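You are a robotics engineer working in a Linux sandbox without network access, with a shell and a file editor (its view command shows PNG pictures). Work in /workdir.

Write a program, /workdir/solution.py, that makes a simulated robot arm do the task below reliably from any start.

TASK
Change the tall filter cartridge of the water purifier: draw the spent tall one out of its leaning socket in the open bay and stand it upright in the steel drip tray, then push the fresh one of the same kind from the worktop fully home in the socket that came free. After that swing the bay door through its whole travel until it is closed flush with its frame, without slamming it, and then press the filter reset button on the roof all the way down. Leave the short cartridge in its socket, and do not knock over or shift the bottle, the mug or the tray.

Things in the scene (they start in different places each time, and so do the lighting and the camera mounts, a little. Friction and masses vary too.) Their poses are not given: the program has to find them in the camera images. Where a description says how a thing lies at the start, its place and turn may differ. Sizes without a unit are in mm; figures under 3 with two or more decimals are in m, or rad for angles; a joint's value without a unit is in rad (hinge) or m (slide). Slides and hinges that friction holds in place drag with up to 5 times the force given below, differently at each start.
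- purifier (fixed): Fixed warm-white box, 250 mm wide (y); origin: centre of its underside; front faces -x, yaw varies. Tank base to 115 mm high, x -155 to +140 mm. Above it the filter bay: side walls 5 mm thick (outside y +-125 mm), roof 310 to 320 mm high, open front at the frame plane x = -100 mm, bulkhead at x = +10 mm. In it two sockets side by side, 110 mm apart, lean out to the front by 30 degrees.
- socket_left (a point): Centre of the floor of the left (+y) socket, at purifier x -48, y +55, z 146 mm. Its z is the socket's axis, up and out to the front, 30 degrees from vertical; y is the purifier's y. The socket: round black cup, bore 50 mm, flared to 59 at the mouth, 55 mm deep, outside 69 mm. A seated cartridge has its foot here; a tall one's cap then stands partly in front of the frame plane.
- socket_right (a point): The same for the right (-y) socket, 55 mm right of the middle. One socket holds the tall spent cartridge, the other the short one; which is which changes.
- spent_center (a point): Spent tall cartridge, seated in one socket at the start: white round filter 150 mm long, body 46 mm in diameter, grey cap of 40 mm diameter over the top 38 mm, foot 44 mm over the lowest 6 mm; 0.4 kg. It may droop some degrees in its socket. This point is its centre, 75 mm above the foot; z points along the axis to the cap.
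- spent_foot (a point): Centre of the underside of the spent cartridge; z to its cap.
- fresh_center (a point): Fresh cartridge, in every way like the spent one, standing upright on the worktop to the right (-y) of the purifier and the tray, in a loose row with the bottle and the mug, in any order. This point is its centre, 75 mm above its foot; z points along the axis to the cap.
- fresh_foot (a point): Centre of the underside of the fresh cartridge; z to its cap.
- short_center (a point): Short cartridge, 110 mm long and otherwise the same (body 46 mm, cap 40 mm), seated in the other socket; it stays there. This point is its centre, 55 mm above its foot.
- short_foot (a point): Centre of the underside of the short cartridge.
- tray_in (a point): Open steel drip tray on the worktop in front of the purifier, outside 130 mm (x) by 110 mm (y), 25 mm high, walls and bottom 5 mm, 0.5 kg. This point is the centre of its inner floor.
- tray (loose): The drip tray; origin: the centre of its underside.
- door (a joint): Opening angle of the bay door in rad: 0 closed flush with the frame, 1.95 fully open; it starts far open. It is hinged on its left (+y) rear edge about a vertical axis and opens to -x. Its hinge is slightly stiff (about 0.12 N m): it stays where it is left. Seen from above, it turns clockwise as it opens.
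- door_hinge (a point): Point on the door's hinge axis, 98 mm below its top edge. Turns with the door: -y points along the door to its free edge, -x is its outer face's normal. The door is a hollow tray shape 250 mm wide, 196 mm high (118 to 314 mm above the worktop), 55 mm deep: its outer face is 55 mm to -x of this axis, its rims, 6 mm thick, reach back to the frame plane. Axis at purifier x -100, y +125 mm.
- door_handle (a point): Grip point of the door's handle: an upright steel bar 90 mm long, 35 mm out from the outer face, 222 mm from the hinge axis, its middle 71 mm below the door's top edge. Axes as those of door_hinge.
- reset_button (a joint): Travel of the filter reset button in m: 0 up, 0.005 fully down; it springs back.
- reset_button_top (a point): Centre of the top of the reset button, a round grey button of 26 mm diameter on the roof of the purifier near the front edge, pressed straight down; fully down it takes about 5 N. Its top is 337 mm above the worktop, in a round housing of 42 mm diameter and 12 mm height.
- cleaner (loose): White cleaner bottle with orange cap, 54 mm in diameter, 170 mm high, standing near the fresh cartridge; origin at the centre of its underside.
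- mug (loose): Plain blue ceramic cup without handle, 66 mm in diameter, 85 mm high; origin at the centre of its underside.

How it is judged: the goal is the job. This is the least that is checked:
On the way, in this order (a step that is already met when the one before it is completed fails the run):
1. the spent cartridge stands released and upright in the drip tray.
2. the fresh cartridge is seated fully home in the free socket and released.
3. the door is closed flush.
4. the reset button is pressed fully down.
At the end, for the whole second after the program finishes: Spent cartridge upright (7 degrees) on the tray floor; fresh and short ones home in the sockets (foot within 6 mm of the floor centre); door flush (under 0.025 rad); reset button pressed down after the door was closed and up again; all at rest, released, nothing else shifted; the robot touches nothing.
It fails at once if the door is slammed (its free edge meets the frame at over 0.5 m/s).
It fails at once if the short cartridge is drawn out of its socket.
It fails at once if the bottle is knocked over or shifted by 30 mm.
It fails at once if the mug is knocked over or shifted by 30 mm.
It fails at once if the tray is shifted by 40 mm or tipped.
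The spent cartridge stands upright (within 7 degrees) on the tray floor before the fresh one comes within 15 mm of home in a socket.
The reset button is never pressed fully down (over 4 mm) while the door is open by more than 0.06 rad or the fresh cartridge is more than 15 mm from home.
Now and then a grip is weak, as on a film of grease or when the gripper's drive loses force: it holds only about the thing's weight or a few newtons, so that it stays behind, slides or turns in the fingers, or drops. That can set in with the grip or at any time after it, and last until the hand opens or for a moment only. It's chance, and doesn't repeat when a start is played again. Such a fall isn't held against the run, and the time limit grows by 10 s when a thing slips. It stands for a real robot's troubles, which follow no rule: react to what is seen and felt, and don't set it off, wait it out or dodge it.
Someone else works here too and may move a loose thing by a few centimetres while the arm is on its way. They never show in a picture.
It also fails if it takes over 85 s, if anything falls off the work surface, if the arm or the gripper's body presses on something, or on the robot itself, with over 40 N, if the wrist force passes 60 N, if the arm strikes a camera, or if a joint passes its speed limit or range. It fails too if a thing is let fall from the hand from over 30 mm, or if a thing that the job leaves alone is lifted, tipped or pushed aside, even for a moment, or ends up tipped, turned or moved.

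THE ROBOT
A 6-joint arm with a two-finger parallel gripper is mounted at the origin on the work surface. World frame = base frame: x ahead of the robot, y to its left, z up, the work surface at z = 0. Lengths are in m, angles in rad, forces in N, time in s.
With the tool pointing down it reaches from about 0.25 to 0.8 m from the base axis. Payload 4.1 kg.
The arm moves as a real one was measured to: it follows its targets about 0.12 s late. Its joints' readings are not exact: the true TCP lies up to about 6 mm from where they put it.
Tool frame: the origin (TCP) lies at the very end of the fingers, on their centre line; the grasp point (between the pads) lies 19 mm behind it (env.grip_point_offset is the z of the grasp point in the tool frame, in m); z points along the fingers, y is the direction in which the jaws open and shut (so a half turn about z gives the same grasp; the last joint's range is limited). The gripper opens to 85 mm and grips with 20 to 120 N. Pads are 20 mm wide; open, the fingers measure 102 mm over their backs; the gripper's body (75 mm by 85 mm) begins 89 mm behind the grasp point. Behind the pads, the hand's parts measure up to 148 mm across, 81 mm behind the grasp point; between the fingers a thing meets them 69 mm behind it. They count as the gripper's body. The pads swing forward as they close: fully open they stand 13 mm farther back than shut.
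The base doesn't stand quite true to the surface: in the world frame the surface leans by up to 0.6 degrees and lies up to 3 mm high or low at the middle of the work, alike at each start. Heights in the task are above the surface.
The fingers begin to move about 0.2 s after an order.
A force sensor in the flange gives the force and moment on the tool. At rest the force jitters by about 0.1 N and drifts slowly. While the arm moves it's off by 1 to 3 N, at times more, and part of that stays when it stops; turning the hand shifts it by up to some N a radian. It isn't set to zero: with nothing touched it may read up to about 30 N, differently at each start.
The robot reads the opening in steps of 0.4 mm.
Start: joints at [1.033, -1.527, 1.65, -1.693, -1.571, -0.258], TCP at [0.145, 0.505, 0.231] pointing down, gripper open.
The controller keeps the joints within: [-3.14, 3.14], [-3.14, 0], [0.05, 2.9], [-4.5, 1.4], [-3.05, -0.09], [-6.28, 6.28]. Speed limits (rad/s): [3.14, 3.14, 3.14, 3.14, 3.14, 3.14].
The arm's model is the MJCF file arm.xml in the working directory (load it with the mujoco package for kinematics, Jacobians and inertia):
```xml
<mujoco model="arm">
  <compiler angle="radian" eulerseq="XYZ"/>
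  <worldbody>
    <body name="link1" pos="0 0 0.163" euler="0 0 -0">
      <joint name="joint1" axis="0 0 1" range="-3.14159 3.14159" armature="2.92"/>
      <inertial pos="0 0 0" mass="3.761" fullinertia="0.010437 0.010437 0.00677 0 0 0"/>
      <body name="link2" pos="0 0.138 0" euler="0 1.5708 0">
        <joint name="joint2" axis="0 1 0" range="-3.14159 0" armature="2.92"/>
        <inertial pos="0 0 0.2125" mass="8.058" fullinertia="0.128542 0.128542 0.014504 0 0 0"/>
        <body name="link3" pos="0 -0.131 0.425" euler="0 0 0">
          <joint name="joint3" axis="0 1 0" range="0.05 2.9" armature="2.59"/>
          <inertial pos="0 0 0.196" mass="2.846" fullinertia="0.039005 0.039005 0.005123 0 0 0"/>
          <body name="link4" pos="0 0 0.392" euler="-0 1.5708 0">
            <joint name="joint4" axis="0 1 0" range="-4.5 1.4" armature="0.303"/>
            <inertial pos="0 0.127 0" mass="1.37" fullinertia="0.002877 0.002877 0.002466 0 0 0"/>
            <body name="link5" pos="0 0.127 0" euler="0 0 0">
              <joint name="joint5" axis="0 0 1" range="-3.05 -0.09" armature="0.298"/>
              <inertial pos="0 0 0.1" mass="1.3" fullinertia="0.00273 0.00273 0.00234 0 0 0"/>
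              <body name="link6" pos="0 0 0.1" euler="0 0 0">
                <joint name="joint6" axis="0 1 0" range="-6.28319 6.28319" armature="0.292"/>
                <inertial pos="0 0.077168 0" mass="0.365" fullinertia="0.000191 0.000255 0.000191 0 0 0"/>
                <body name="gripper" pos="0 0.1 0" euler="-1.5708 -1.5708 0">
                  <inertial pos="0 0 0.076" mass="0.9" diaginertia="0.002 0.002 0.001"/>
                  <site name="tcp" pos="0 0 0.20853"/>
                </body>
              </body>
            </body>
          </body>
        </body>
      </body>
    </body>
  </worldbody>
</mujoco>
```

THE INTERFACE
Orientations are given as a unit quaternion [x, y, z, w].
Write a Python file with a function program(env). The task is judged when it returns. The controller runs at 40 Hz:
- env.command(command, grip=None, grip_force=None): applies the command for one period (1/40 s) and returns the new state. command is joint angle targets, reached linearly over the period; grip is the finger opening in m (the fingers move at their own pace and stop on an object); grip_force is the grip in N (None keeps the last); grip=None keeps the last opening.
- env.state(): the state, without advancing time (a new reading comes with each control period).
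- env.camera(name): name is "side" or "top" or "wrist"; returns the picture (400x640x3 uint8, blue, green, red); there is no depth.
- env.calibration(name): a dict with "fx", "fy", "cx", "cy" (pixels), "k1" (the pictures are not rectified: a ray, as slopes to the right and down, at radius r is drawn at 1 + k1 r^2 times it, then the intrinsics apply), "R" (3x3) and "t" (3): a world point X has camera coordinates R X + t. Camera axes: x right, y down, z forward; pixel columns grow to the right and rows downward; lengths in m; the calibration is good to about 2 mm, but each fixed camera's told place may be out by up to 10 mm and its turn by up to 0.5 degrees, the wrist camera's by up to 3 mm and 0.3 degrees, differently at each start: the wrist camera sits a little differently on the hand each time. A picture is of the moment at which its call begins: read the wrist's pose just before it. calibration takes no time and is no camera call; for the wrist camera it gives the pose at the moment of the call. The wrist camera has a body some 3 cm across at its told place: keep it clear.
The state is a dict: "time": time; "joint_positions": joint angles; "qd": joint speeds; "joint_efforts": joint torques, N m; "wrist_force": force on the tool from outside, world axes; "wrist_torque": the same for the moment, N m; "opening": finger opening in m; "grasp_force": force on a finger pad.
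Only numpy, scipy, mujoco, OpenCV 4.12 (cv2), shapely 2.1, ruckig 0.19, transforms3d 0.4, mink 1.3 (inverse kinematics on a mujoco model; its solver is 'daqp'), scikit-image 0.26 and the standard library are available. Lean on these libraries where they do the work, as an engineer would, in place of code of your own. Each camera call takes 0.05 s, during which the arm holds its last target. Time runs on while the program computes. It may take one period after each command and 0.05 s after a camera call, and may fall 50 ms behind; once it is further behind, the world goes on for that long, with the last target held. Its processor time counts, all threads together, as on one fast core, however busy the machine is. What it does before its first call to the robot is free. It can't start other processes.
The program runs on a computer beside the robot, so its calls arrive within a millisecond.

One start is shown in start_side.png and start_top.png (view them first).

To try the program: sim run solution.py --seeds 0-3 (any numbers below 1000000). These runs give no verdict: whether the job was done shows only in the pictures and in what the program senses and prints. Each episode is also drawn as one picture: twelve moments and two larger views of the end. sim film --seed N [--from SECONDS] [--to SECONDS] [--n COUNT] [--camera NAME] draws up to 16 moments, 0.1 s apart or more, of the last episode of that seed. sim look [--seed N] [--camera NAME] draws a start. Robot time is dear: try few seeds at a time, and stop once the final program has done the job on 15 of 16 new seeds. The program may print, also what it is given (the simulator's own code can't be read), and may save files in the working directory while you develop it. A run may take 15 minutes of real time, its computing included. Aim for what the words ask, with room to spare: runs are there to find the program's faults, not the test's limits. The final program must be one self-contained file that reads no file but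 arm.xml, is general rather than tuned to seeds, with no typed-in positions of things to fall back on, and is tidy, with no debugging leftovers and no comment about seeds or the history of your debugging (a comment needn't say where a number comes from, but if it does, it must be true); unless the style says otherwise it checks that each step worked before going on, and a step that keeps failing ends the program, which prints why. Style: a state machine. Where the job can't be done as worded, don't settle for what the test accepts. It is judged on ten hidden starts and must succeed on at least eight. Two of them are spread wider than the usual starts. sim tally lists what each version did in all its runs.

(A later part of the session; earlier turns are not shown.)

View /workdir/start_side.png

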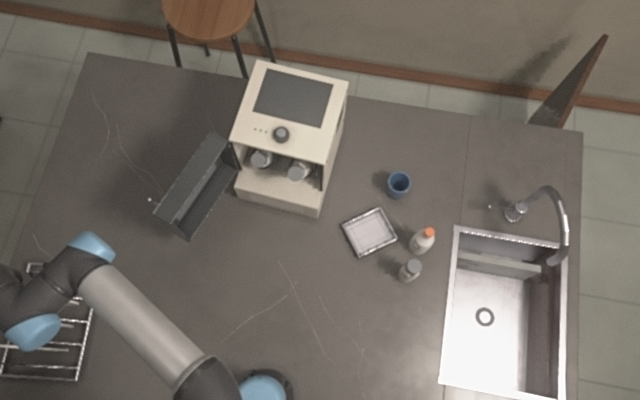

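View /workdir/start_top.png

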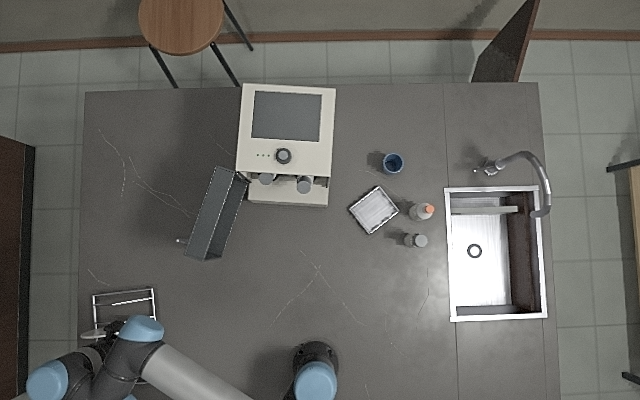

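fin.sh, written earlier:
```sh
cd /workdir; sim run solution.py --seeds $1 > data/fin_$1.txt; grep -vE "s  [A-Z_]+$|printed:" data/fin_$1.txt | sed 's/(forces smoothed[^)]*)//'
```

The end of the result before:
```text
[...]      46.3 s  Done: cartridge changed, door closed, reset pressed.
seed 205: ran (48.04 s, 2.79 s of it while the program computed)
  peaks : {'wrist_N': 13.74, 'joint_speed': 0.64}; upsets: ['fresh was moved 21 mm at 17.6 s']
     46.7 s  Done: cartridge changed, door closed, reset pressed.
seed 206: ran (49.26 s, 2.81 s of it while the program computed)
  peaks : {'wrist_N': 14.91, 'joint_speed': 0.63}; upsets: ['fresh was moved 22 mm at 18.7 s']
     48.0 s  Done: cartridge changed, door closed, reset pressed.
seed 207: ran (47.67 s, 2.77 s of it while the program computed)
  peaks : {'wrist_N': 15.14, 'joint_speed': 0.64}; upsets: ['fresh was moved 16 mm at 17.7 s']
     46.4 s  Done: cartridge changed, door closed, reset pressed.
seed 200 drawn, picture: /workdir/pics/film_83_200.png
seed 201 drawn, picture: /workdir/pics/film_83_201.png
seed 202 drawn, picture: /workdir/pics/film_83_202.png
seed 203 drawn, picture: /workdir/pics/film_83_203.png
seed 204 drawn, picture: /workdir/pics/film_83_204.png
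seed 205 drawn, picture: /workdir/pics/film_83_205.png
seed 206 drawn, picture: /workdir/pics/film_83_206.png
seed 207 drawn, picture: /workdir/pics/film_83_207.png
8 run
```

```bash
cd /workdir && sh dev/fin.sh 208-215; cat > dev/ends.py <<'E'
import cv2,sys,glob,numpy as np
ims=[]
for s in range(int(sys.argv[1]),int(sys.argv[2])+1):
    f=max(glob.glob(f'pics/film_*_{s}.png'),key=lambda p:int(p.split('_')[1])); im=cv2.imread(f)[675:].copy()
    cv2.putText(im,str(s),(520,30),0,1,(0,255,255),2); ims.append(cv2.resize(im,None,fx=.75,fy=.75,interpolation=cv2.INTER_AREA))
cv2.imwrite(sys.argv[3],np.vstack([np.hstack(ims[i:i+2]) for i in range(0,len(ims),2)]))
E
python dev/ends.py 200 207 data/e1.png; python dev/ends.py 208 215 data/e2.png
```

View /workdir/data/e1.png

View /workdir/data/e2.png

```text
seed 208: ran (47.51 s, 2.83 s of it while the program computed)
  peaks : {'wrist_N': 15.65, 'joint_speed': 0.63}
     46.2 s  Done: cartridge changed, door closed, reset pressed.
seed 209: ran (48.16 s, 2.78 s of it while the program computed)
  peaks : {'wrist_N': 15.01, 'joint_speed': 0.64}
     46.9 s  Done: cartridge changed, door closed, reset pressed.
seed 210: ran (49.31 s, 2.91 s of it while the program computed)
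  peaks : {'wrist_N': 14.89, 'joint_speed': 0.63}; upsets: ['fresh was moved 23 mm at 18.7 s']
     48.0 s  Done: cartridge changed, door closed, reset pressed.
seed 211: ran (49.28 s, 2.88 s of it while the program computed)
  peaks : {'wrist_N': 16.02, 'joint_speed': 0.63}; upsets: ['fresh was moved 22 mm at 18.7 s']
     48.0 s  Done: cartridge changed, door closed, reset pressed.
seed 212: ran (48.2 s, 2.85 s of it while the program computed)
  peaks : {'wrist_N': 15.39, 'joint_speed': 0.63}
     46.9 s  Done: cartridge changed, door closed, reset pressed.
seed 213: ran (47.57 s, 2.89 s of it while the program computed)
  peaks : {'wrist_N': 15.03, 'joint_speed': 0.63}
     46.3 s  Done: cartridge changed, door closed, reset pressed.
seed 214: ran (48.68 s, 2.62 s of it while the program computed)
  peaks : {'wrist_N': 16.21, 'joint_speed': 0.63}; upsets: ['fresh was moved 24 mm at 13.5 s']
     47.4 s  Done: cartridge changed, door closed, reset pressed.
seed 215: ran (47.45 s, 2.48 s of it while the program computed)
  peaks : {'wrist_N': 16.05, 'joint_speed': 0.63}; upsets: ['fresh was moved 25 mm at 17.7 s']
     46.1 s  Done: cartridge changed, door closed, reset pressed.
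seed 208 drawn, picture: /workdir/pics/film_91_208.png
seed 209 drawn, picture: /workdir/pics/film_91_209.png
seed 210 drawn, picture: /workdir/pics/film_91_210.png
seed 211 drawn, picture: /workdir/pics/film_91_211.png
seed 212 drawn, picture: /workdir/pics/film_91_212.png
seed 213 drawn, picture: /workdir/pics/film_91_213.png
seed 214 drawn, picture: /workdir/pics/film_91_214.png
seed 215 drawn, picture: /workdir/pics/film_91_215.png
8 run
```

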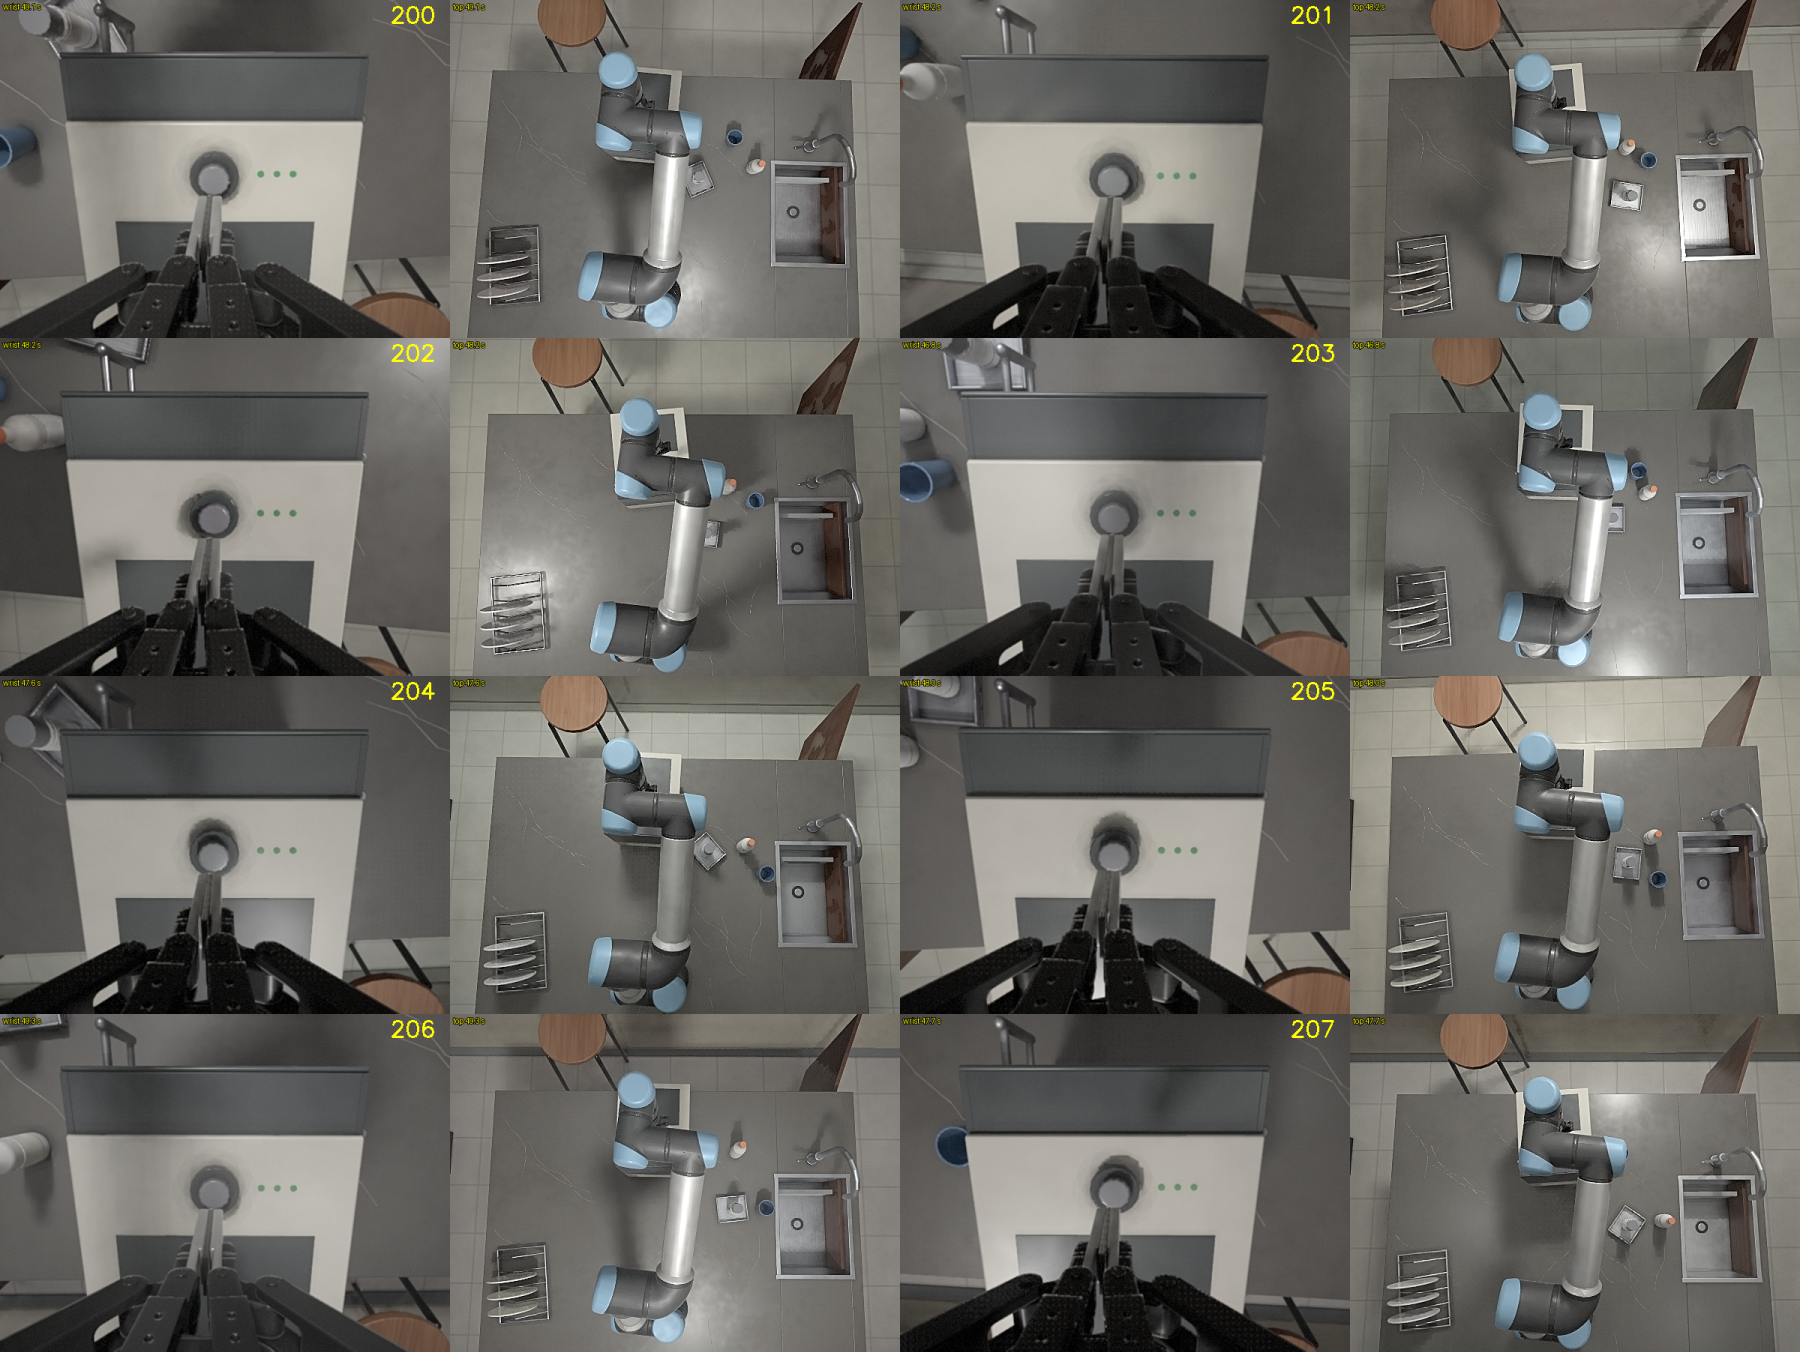

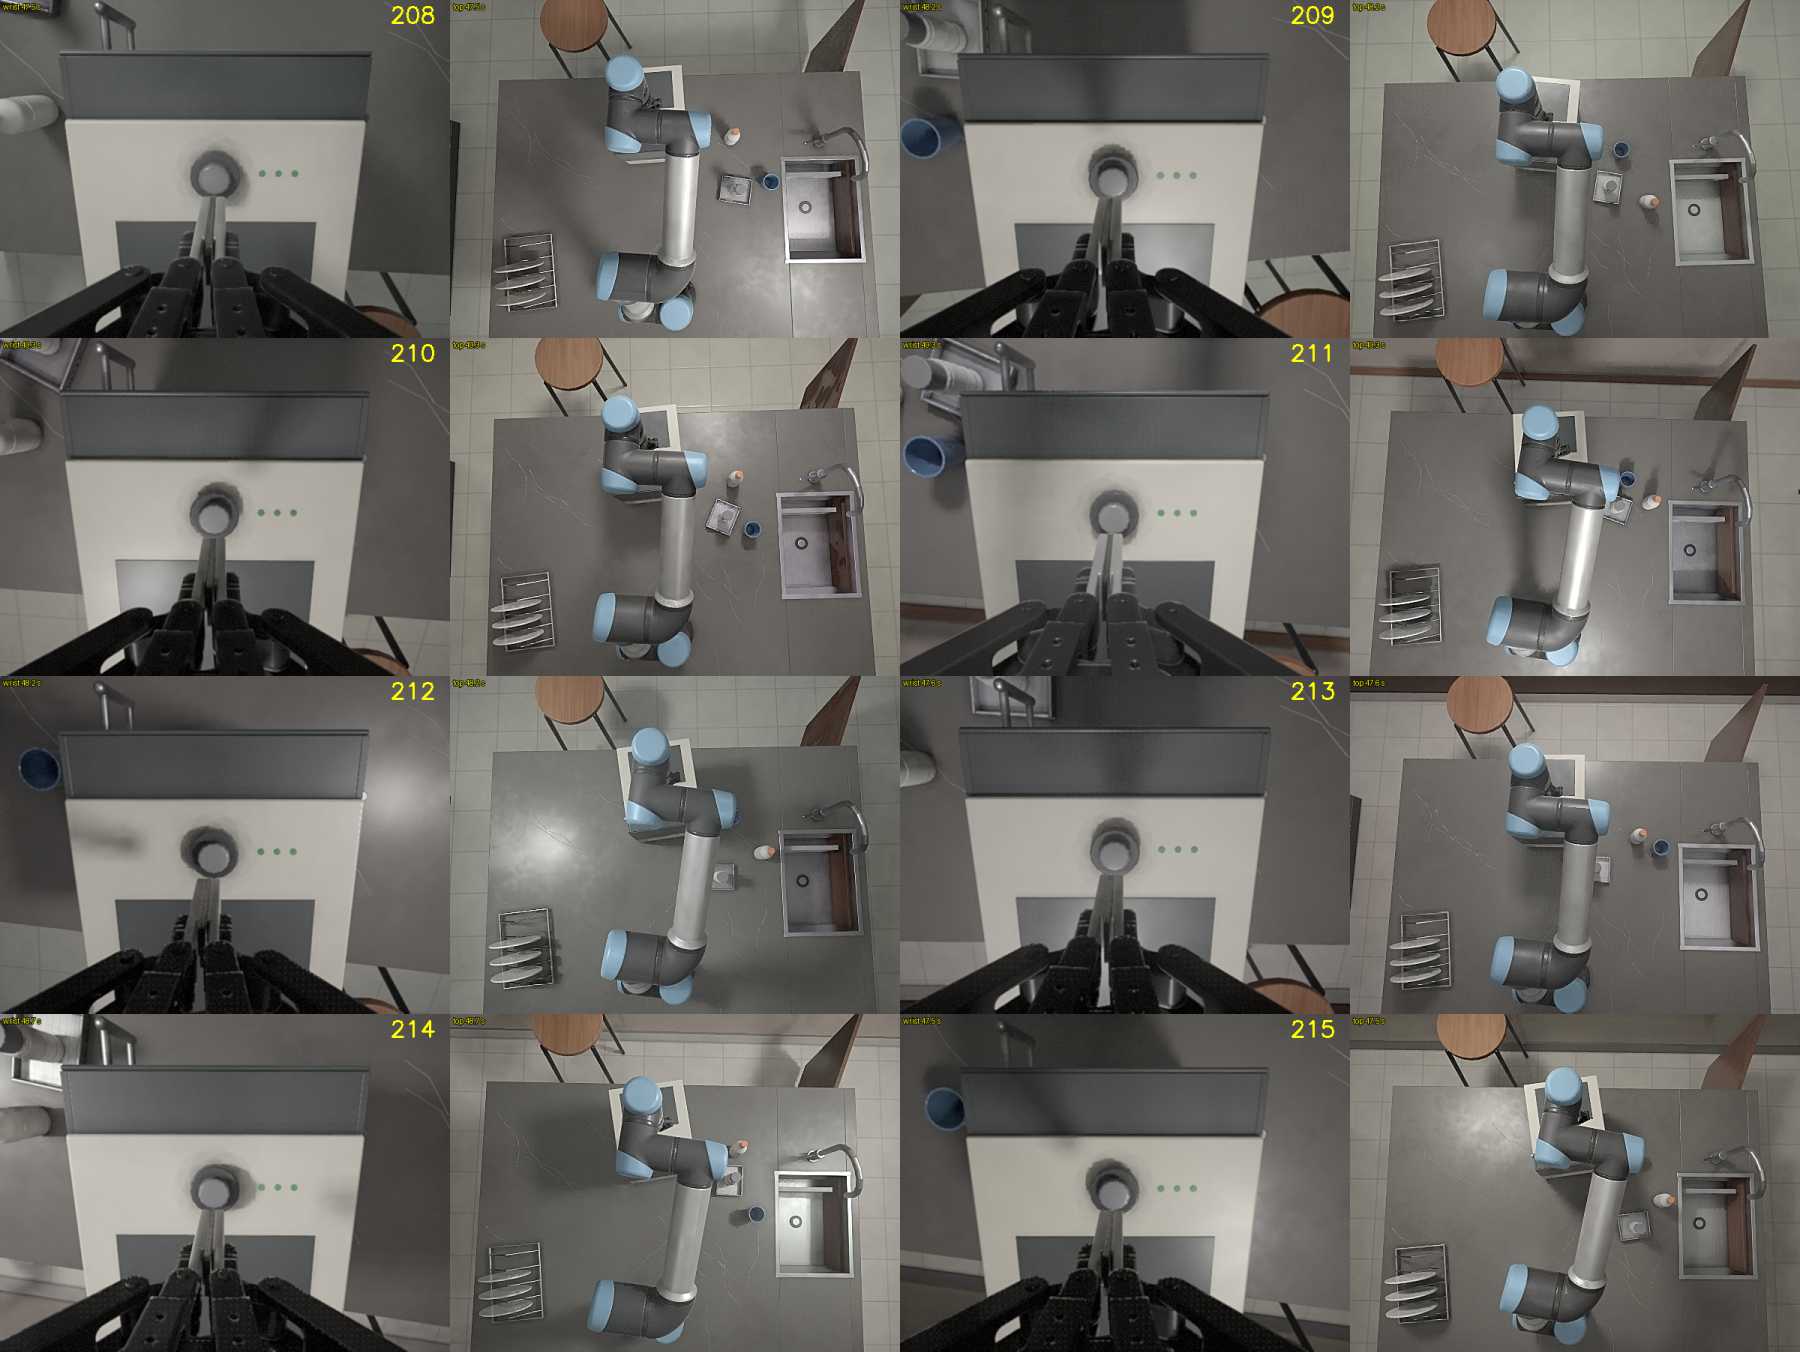

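```bash
cd /workdir && sim tally | cut -c1-220 | tail -70; grep -c PUSH_HOME data/fin_*.txt; grep -h -c failed data/fin_*.txt
```

```text
versions 1-7: 36 runs
version 8, dev/injected.py: 3 runs, on seeds 0,2,5; peak wrist force 11 N, highest fall 172 mm, largest shift of a thing to be left alone 11 mm
version 9, dev/injected.py: 4 runs, on seeds 0,2,4-5; peak wrist force 16 N, highest fall 172 mm, largest shift of a thing to be left alone 201 mm
version 10, dev/logged.py: 8 runs, on seeds 100-107; peak wrist force 23 N, highest fall 0 mm, largest shift of a thing to be left alone 0 mm
version 11, dev/injected.py: 5 runs, on seeds 100-104; peak wrist force 20 N, highest fall 186 mm, largest shift of a thing to be left alone 0 mm
version 12, dev/injected.py: 4 runs, on seeds 103-106; peak wrist force 45 N, highest fall 127 mm, largest shift of a thing to be left alone 0 mm
version 13, dev/logged.py: 1 runs, on seeds 105; peak wrist force 15 N, highest fall 0 mm, largest shift of a thing to be left alone 0 mm
version 14, dev/injected.py: 2 runs, on seeds 105,107; peak wrist force 14 N, highest fall 86 mm, largest shift of a thing to be left alone 0 mm
version 15, dev/injected.py: 2 runs, on seeds 105,107; peak wrist force 16 N, highest fall 13 mm, largest shift of a thing to be left alone 0 mm
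version 16, dev/injected.py: 2 runs, on seeds 100,107; peak wrist force 15 N, highest fall 7 mm, largest shift of a thing to be left alone 0 mm
version 17, dev/injected.py: 2 runs, on seeds 101-102; peak wrist force 15 N, highest fall 0 mm, largest shift of a thing to be left alone 0 mm
version 18, dev/logged.py: 6 runs, on seeds 110-115; peak wrist force 16 N, highest fall 0 mm, largest shift of a thing to be left alone 0 mm
version 19, solution.py as it stands: 16 runs, on seeds 200-215; peak wrist force 16 N, highest fall 0 mm, largest shift of a thing to be left alone 0 mm
data/fin_200-207.txt:0
data/fin_208-215.txt:0
0
0
```

```bash
cd /workdir && sim tally --help 2>&1 | head; grep -nE "^seed|peaks|injected|failed|Giving|Done|guesses" data/o.txt | cut -c1-230; ls -t pics | grep -E "film_(3[6-9]|4[0-3])_"
```

```text
usage: sim tally [-h] [program]

positional arguments:
  program

options:
  -h, --help  show this help message and exit
1:seed 103: ran (80.34 s, 6.64 s of it while the program computed)
2:  peaks (forces smoothed over 0.04 s; joint_speed as a share of its limit): {'wrist_N': 16.67, 'joint_speed': 0.65}; upsets: ['fresh was moved 18 mm at 13.0 s']
26:     24.7 s  ** injected (2, 3.85, 0.05, 0.6)
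28:     26.0 s  INSERT failed: the cartridge slipped out of the fingers
31:     28.1 s  LOOK_NEARBY failed: the cartridge is not in the socket
33:     31.1 s        guesses [(([ 0.4406, -0.037 ,  0.0258]), ([-0.9848, -0.1736,  0.    ])), 0.511430404395311), (([0.5407, 0.025 , 0.1408]), ([0., 1., 0.])), 0.2710399605456458)]
62:     79.0 s  Done: cartridge changed, door closed, reset pressed.
63:seed 104: ran (67.96 s, 6.01 s of it while the program computed)
64:  peaks (forces smoothed over 0.04 s; joint_speed as a share of its limit): {'wrist_N': 22.24, 'joint_speed': 0.65}
75:      9.3 s  ** injected (1, 2.0, 0.0397, 0.5)
76:     10.3 s  SET_DOWN failed: the cartridge slipped out of the fingers
79:     11.1 s  LOOK_NEARBY failed: no upright cartridge is seen there
81:     13.8 s        guesses [(([0.3396, 0.0514, 0.0222]), ([1., 0., 0.])), 0.5752601586349619)]
113:     66.7 s  Done: cartridge changed, door closed, reset pressed.
114:seed 105: ran (33.77 s, 5.07 s of it while the program computed)
115:  peaks (forces smoothed over 0.04 s; joint_speed as a share of its limit): {'wrist_N': 45.11, 'joint_speed': 0.65}
128:     13.2 s  ** injected (1, 6.0, 0.05, 0.6)
132:     14.3 s  SET_DOWN failed: the cartridge slipped out of the fingers
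137:     16.9 s  GRIP_STANDING failed: no upright cartridge is seen there
140:     17.9 s  LOOK_NEARBY failed: no upright cartridge is seen there
142:     21.0 s        guesses [(([ 0.6814, -0.2432,  0.0213]), ([0.1736, 0.9848, 0.    ])), 0.510286799793677), (([0.7441, 0.0091, 0.0213]), ([-0.342 , -0.9397,  0.    ])), 0.21801496290325117)]
149:     31.9 s  SET_DOWN failed: there is no clear way to [ 0.44  -0.21   0.196]
151:     31.9 s  SET_DOWN failed: there is no clear way to [ 0.44  -0.21   0.196]
153:     31.9 s  SET_DOWN failed: there is no clear way to [ 0.44  -0.21   0.196]
154:     31.9 s  Giving up: SET_DOWN failed 4 times, last because there is no clear way to [ 0.44  -0.21   0.196].
155:seed 106: ran (51.88 s, 3.03 s of it while the program computed)
156:  peaks (forces smoothed over 0.04 s; joint_speed as a share of its limit): {'wrist_N': 14.26, 'joint_speed': 0.63}
180:     23.3 s  ** injected (2, 2.6, 0.0397, 0.14)
183:     27.0 s  INSERT failed: the cartridge stopped 47 mm short of home
196:     50.6 s  Done: cartridge changed, door closed, reset pressed.
197:seed 103 drawn, picture: /workdir/pics/film_60_103.png
198:seed 104 drawn, picture: /workdir/pics/film_60_104.png
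199:seed 105 drawn, picture: /workdir/pics/film_60_105.png
200:seed 106 drawn, picture: /workdir/pics/film_60_106.png
film_43_5.png
film_43_4.png
film_43_2.png
film_43_0.png
film_39_5.png
film_39_2.png
film_39_0.png
film_36_7.png
film_36_5.png
film_36_3.png
```

```bash
cd /workdir && python - <<'E'
import cv2,numpy as np
ims=[]
for s in (0,2,4,5):
    im=cv2.imread(f'pics/film_43_{s}.png'); a=np.hstack([cv2.resize(im[:225,:300],(600,450)),im[675:]]); cv2.putText(a,str(s),(520,40),0,1.2,(0,255,255),2); ims.append(a)
cv2.imwrite('data/e3.png',np.vstack(ims))
E
```

View /workdir/data/e3.png

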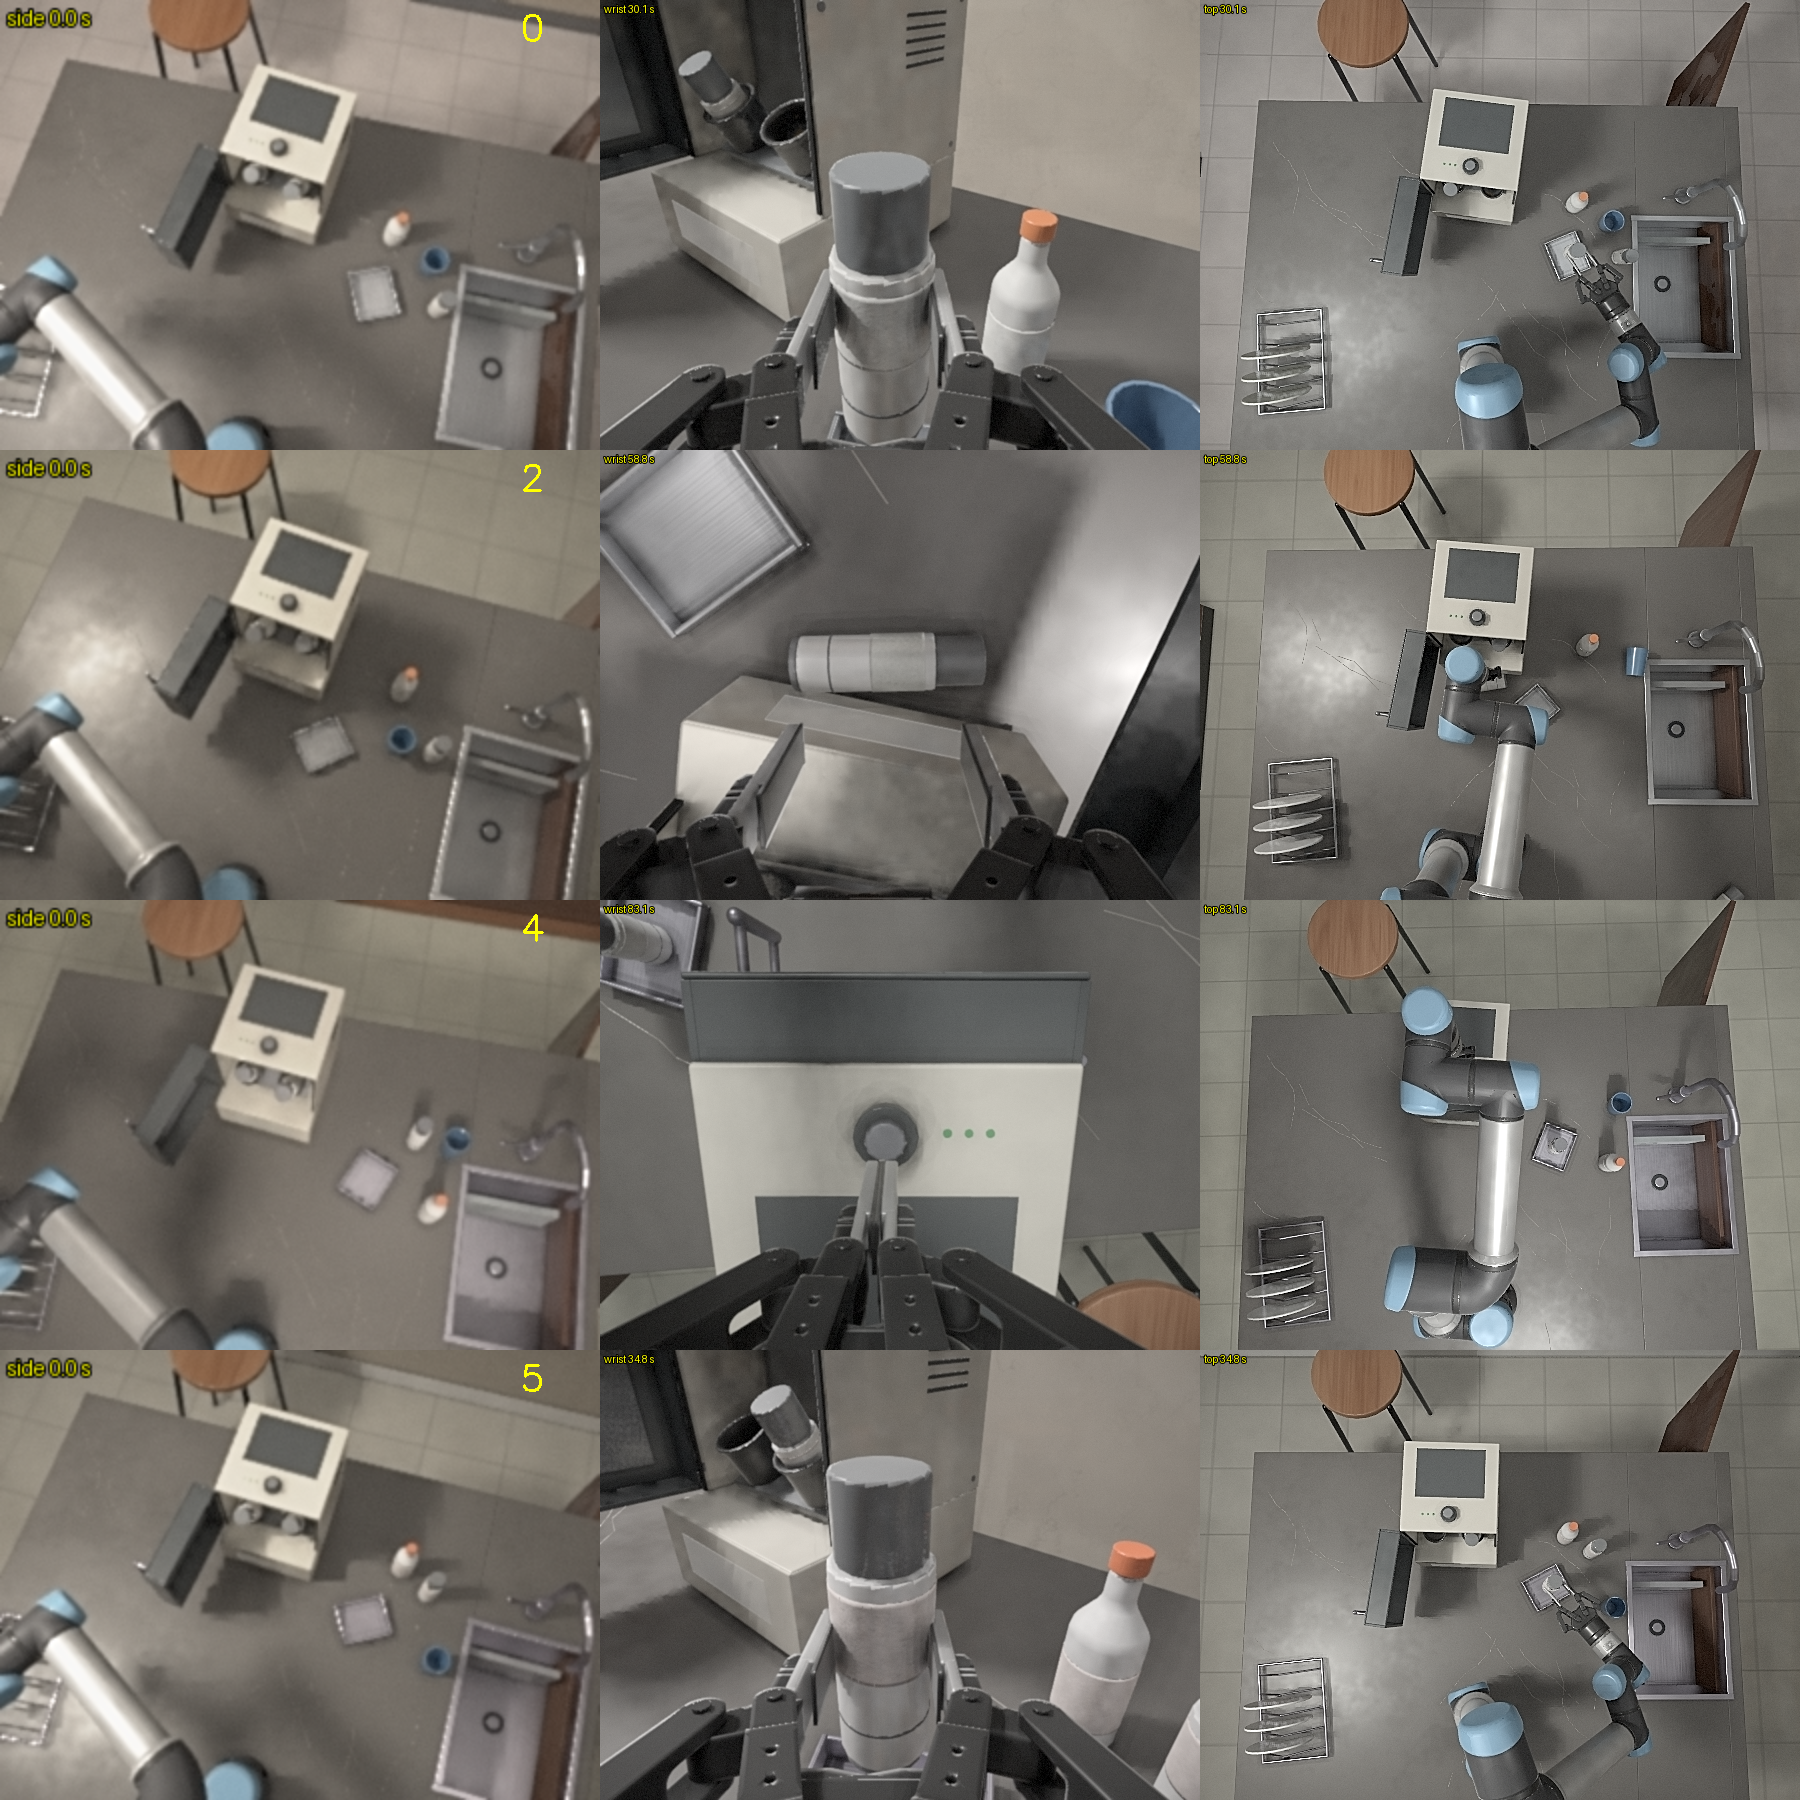

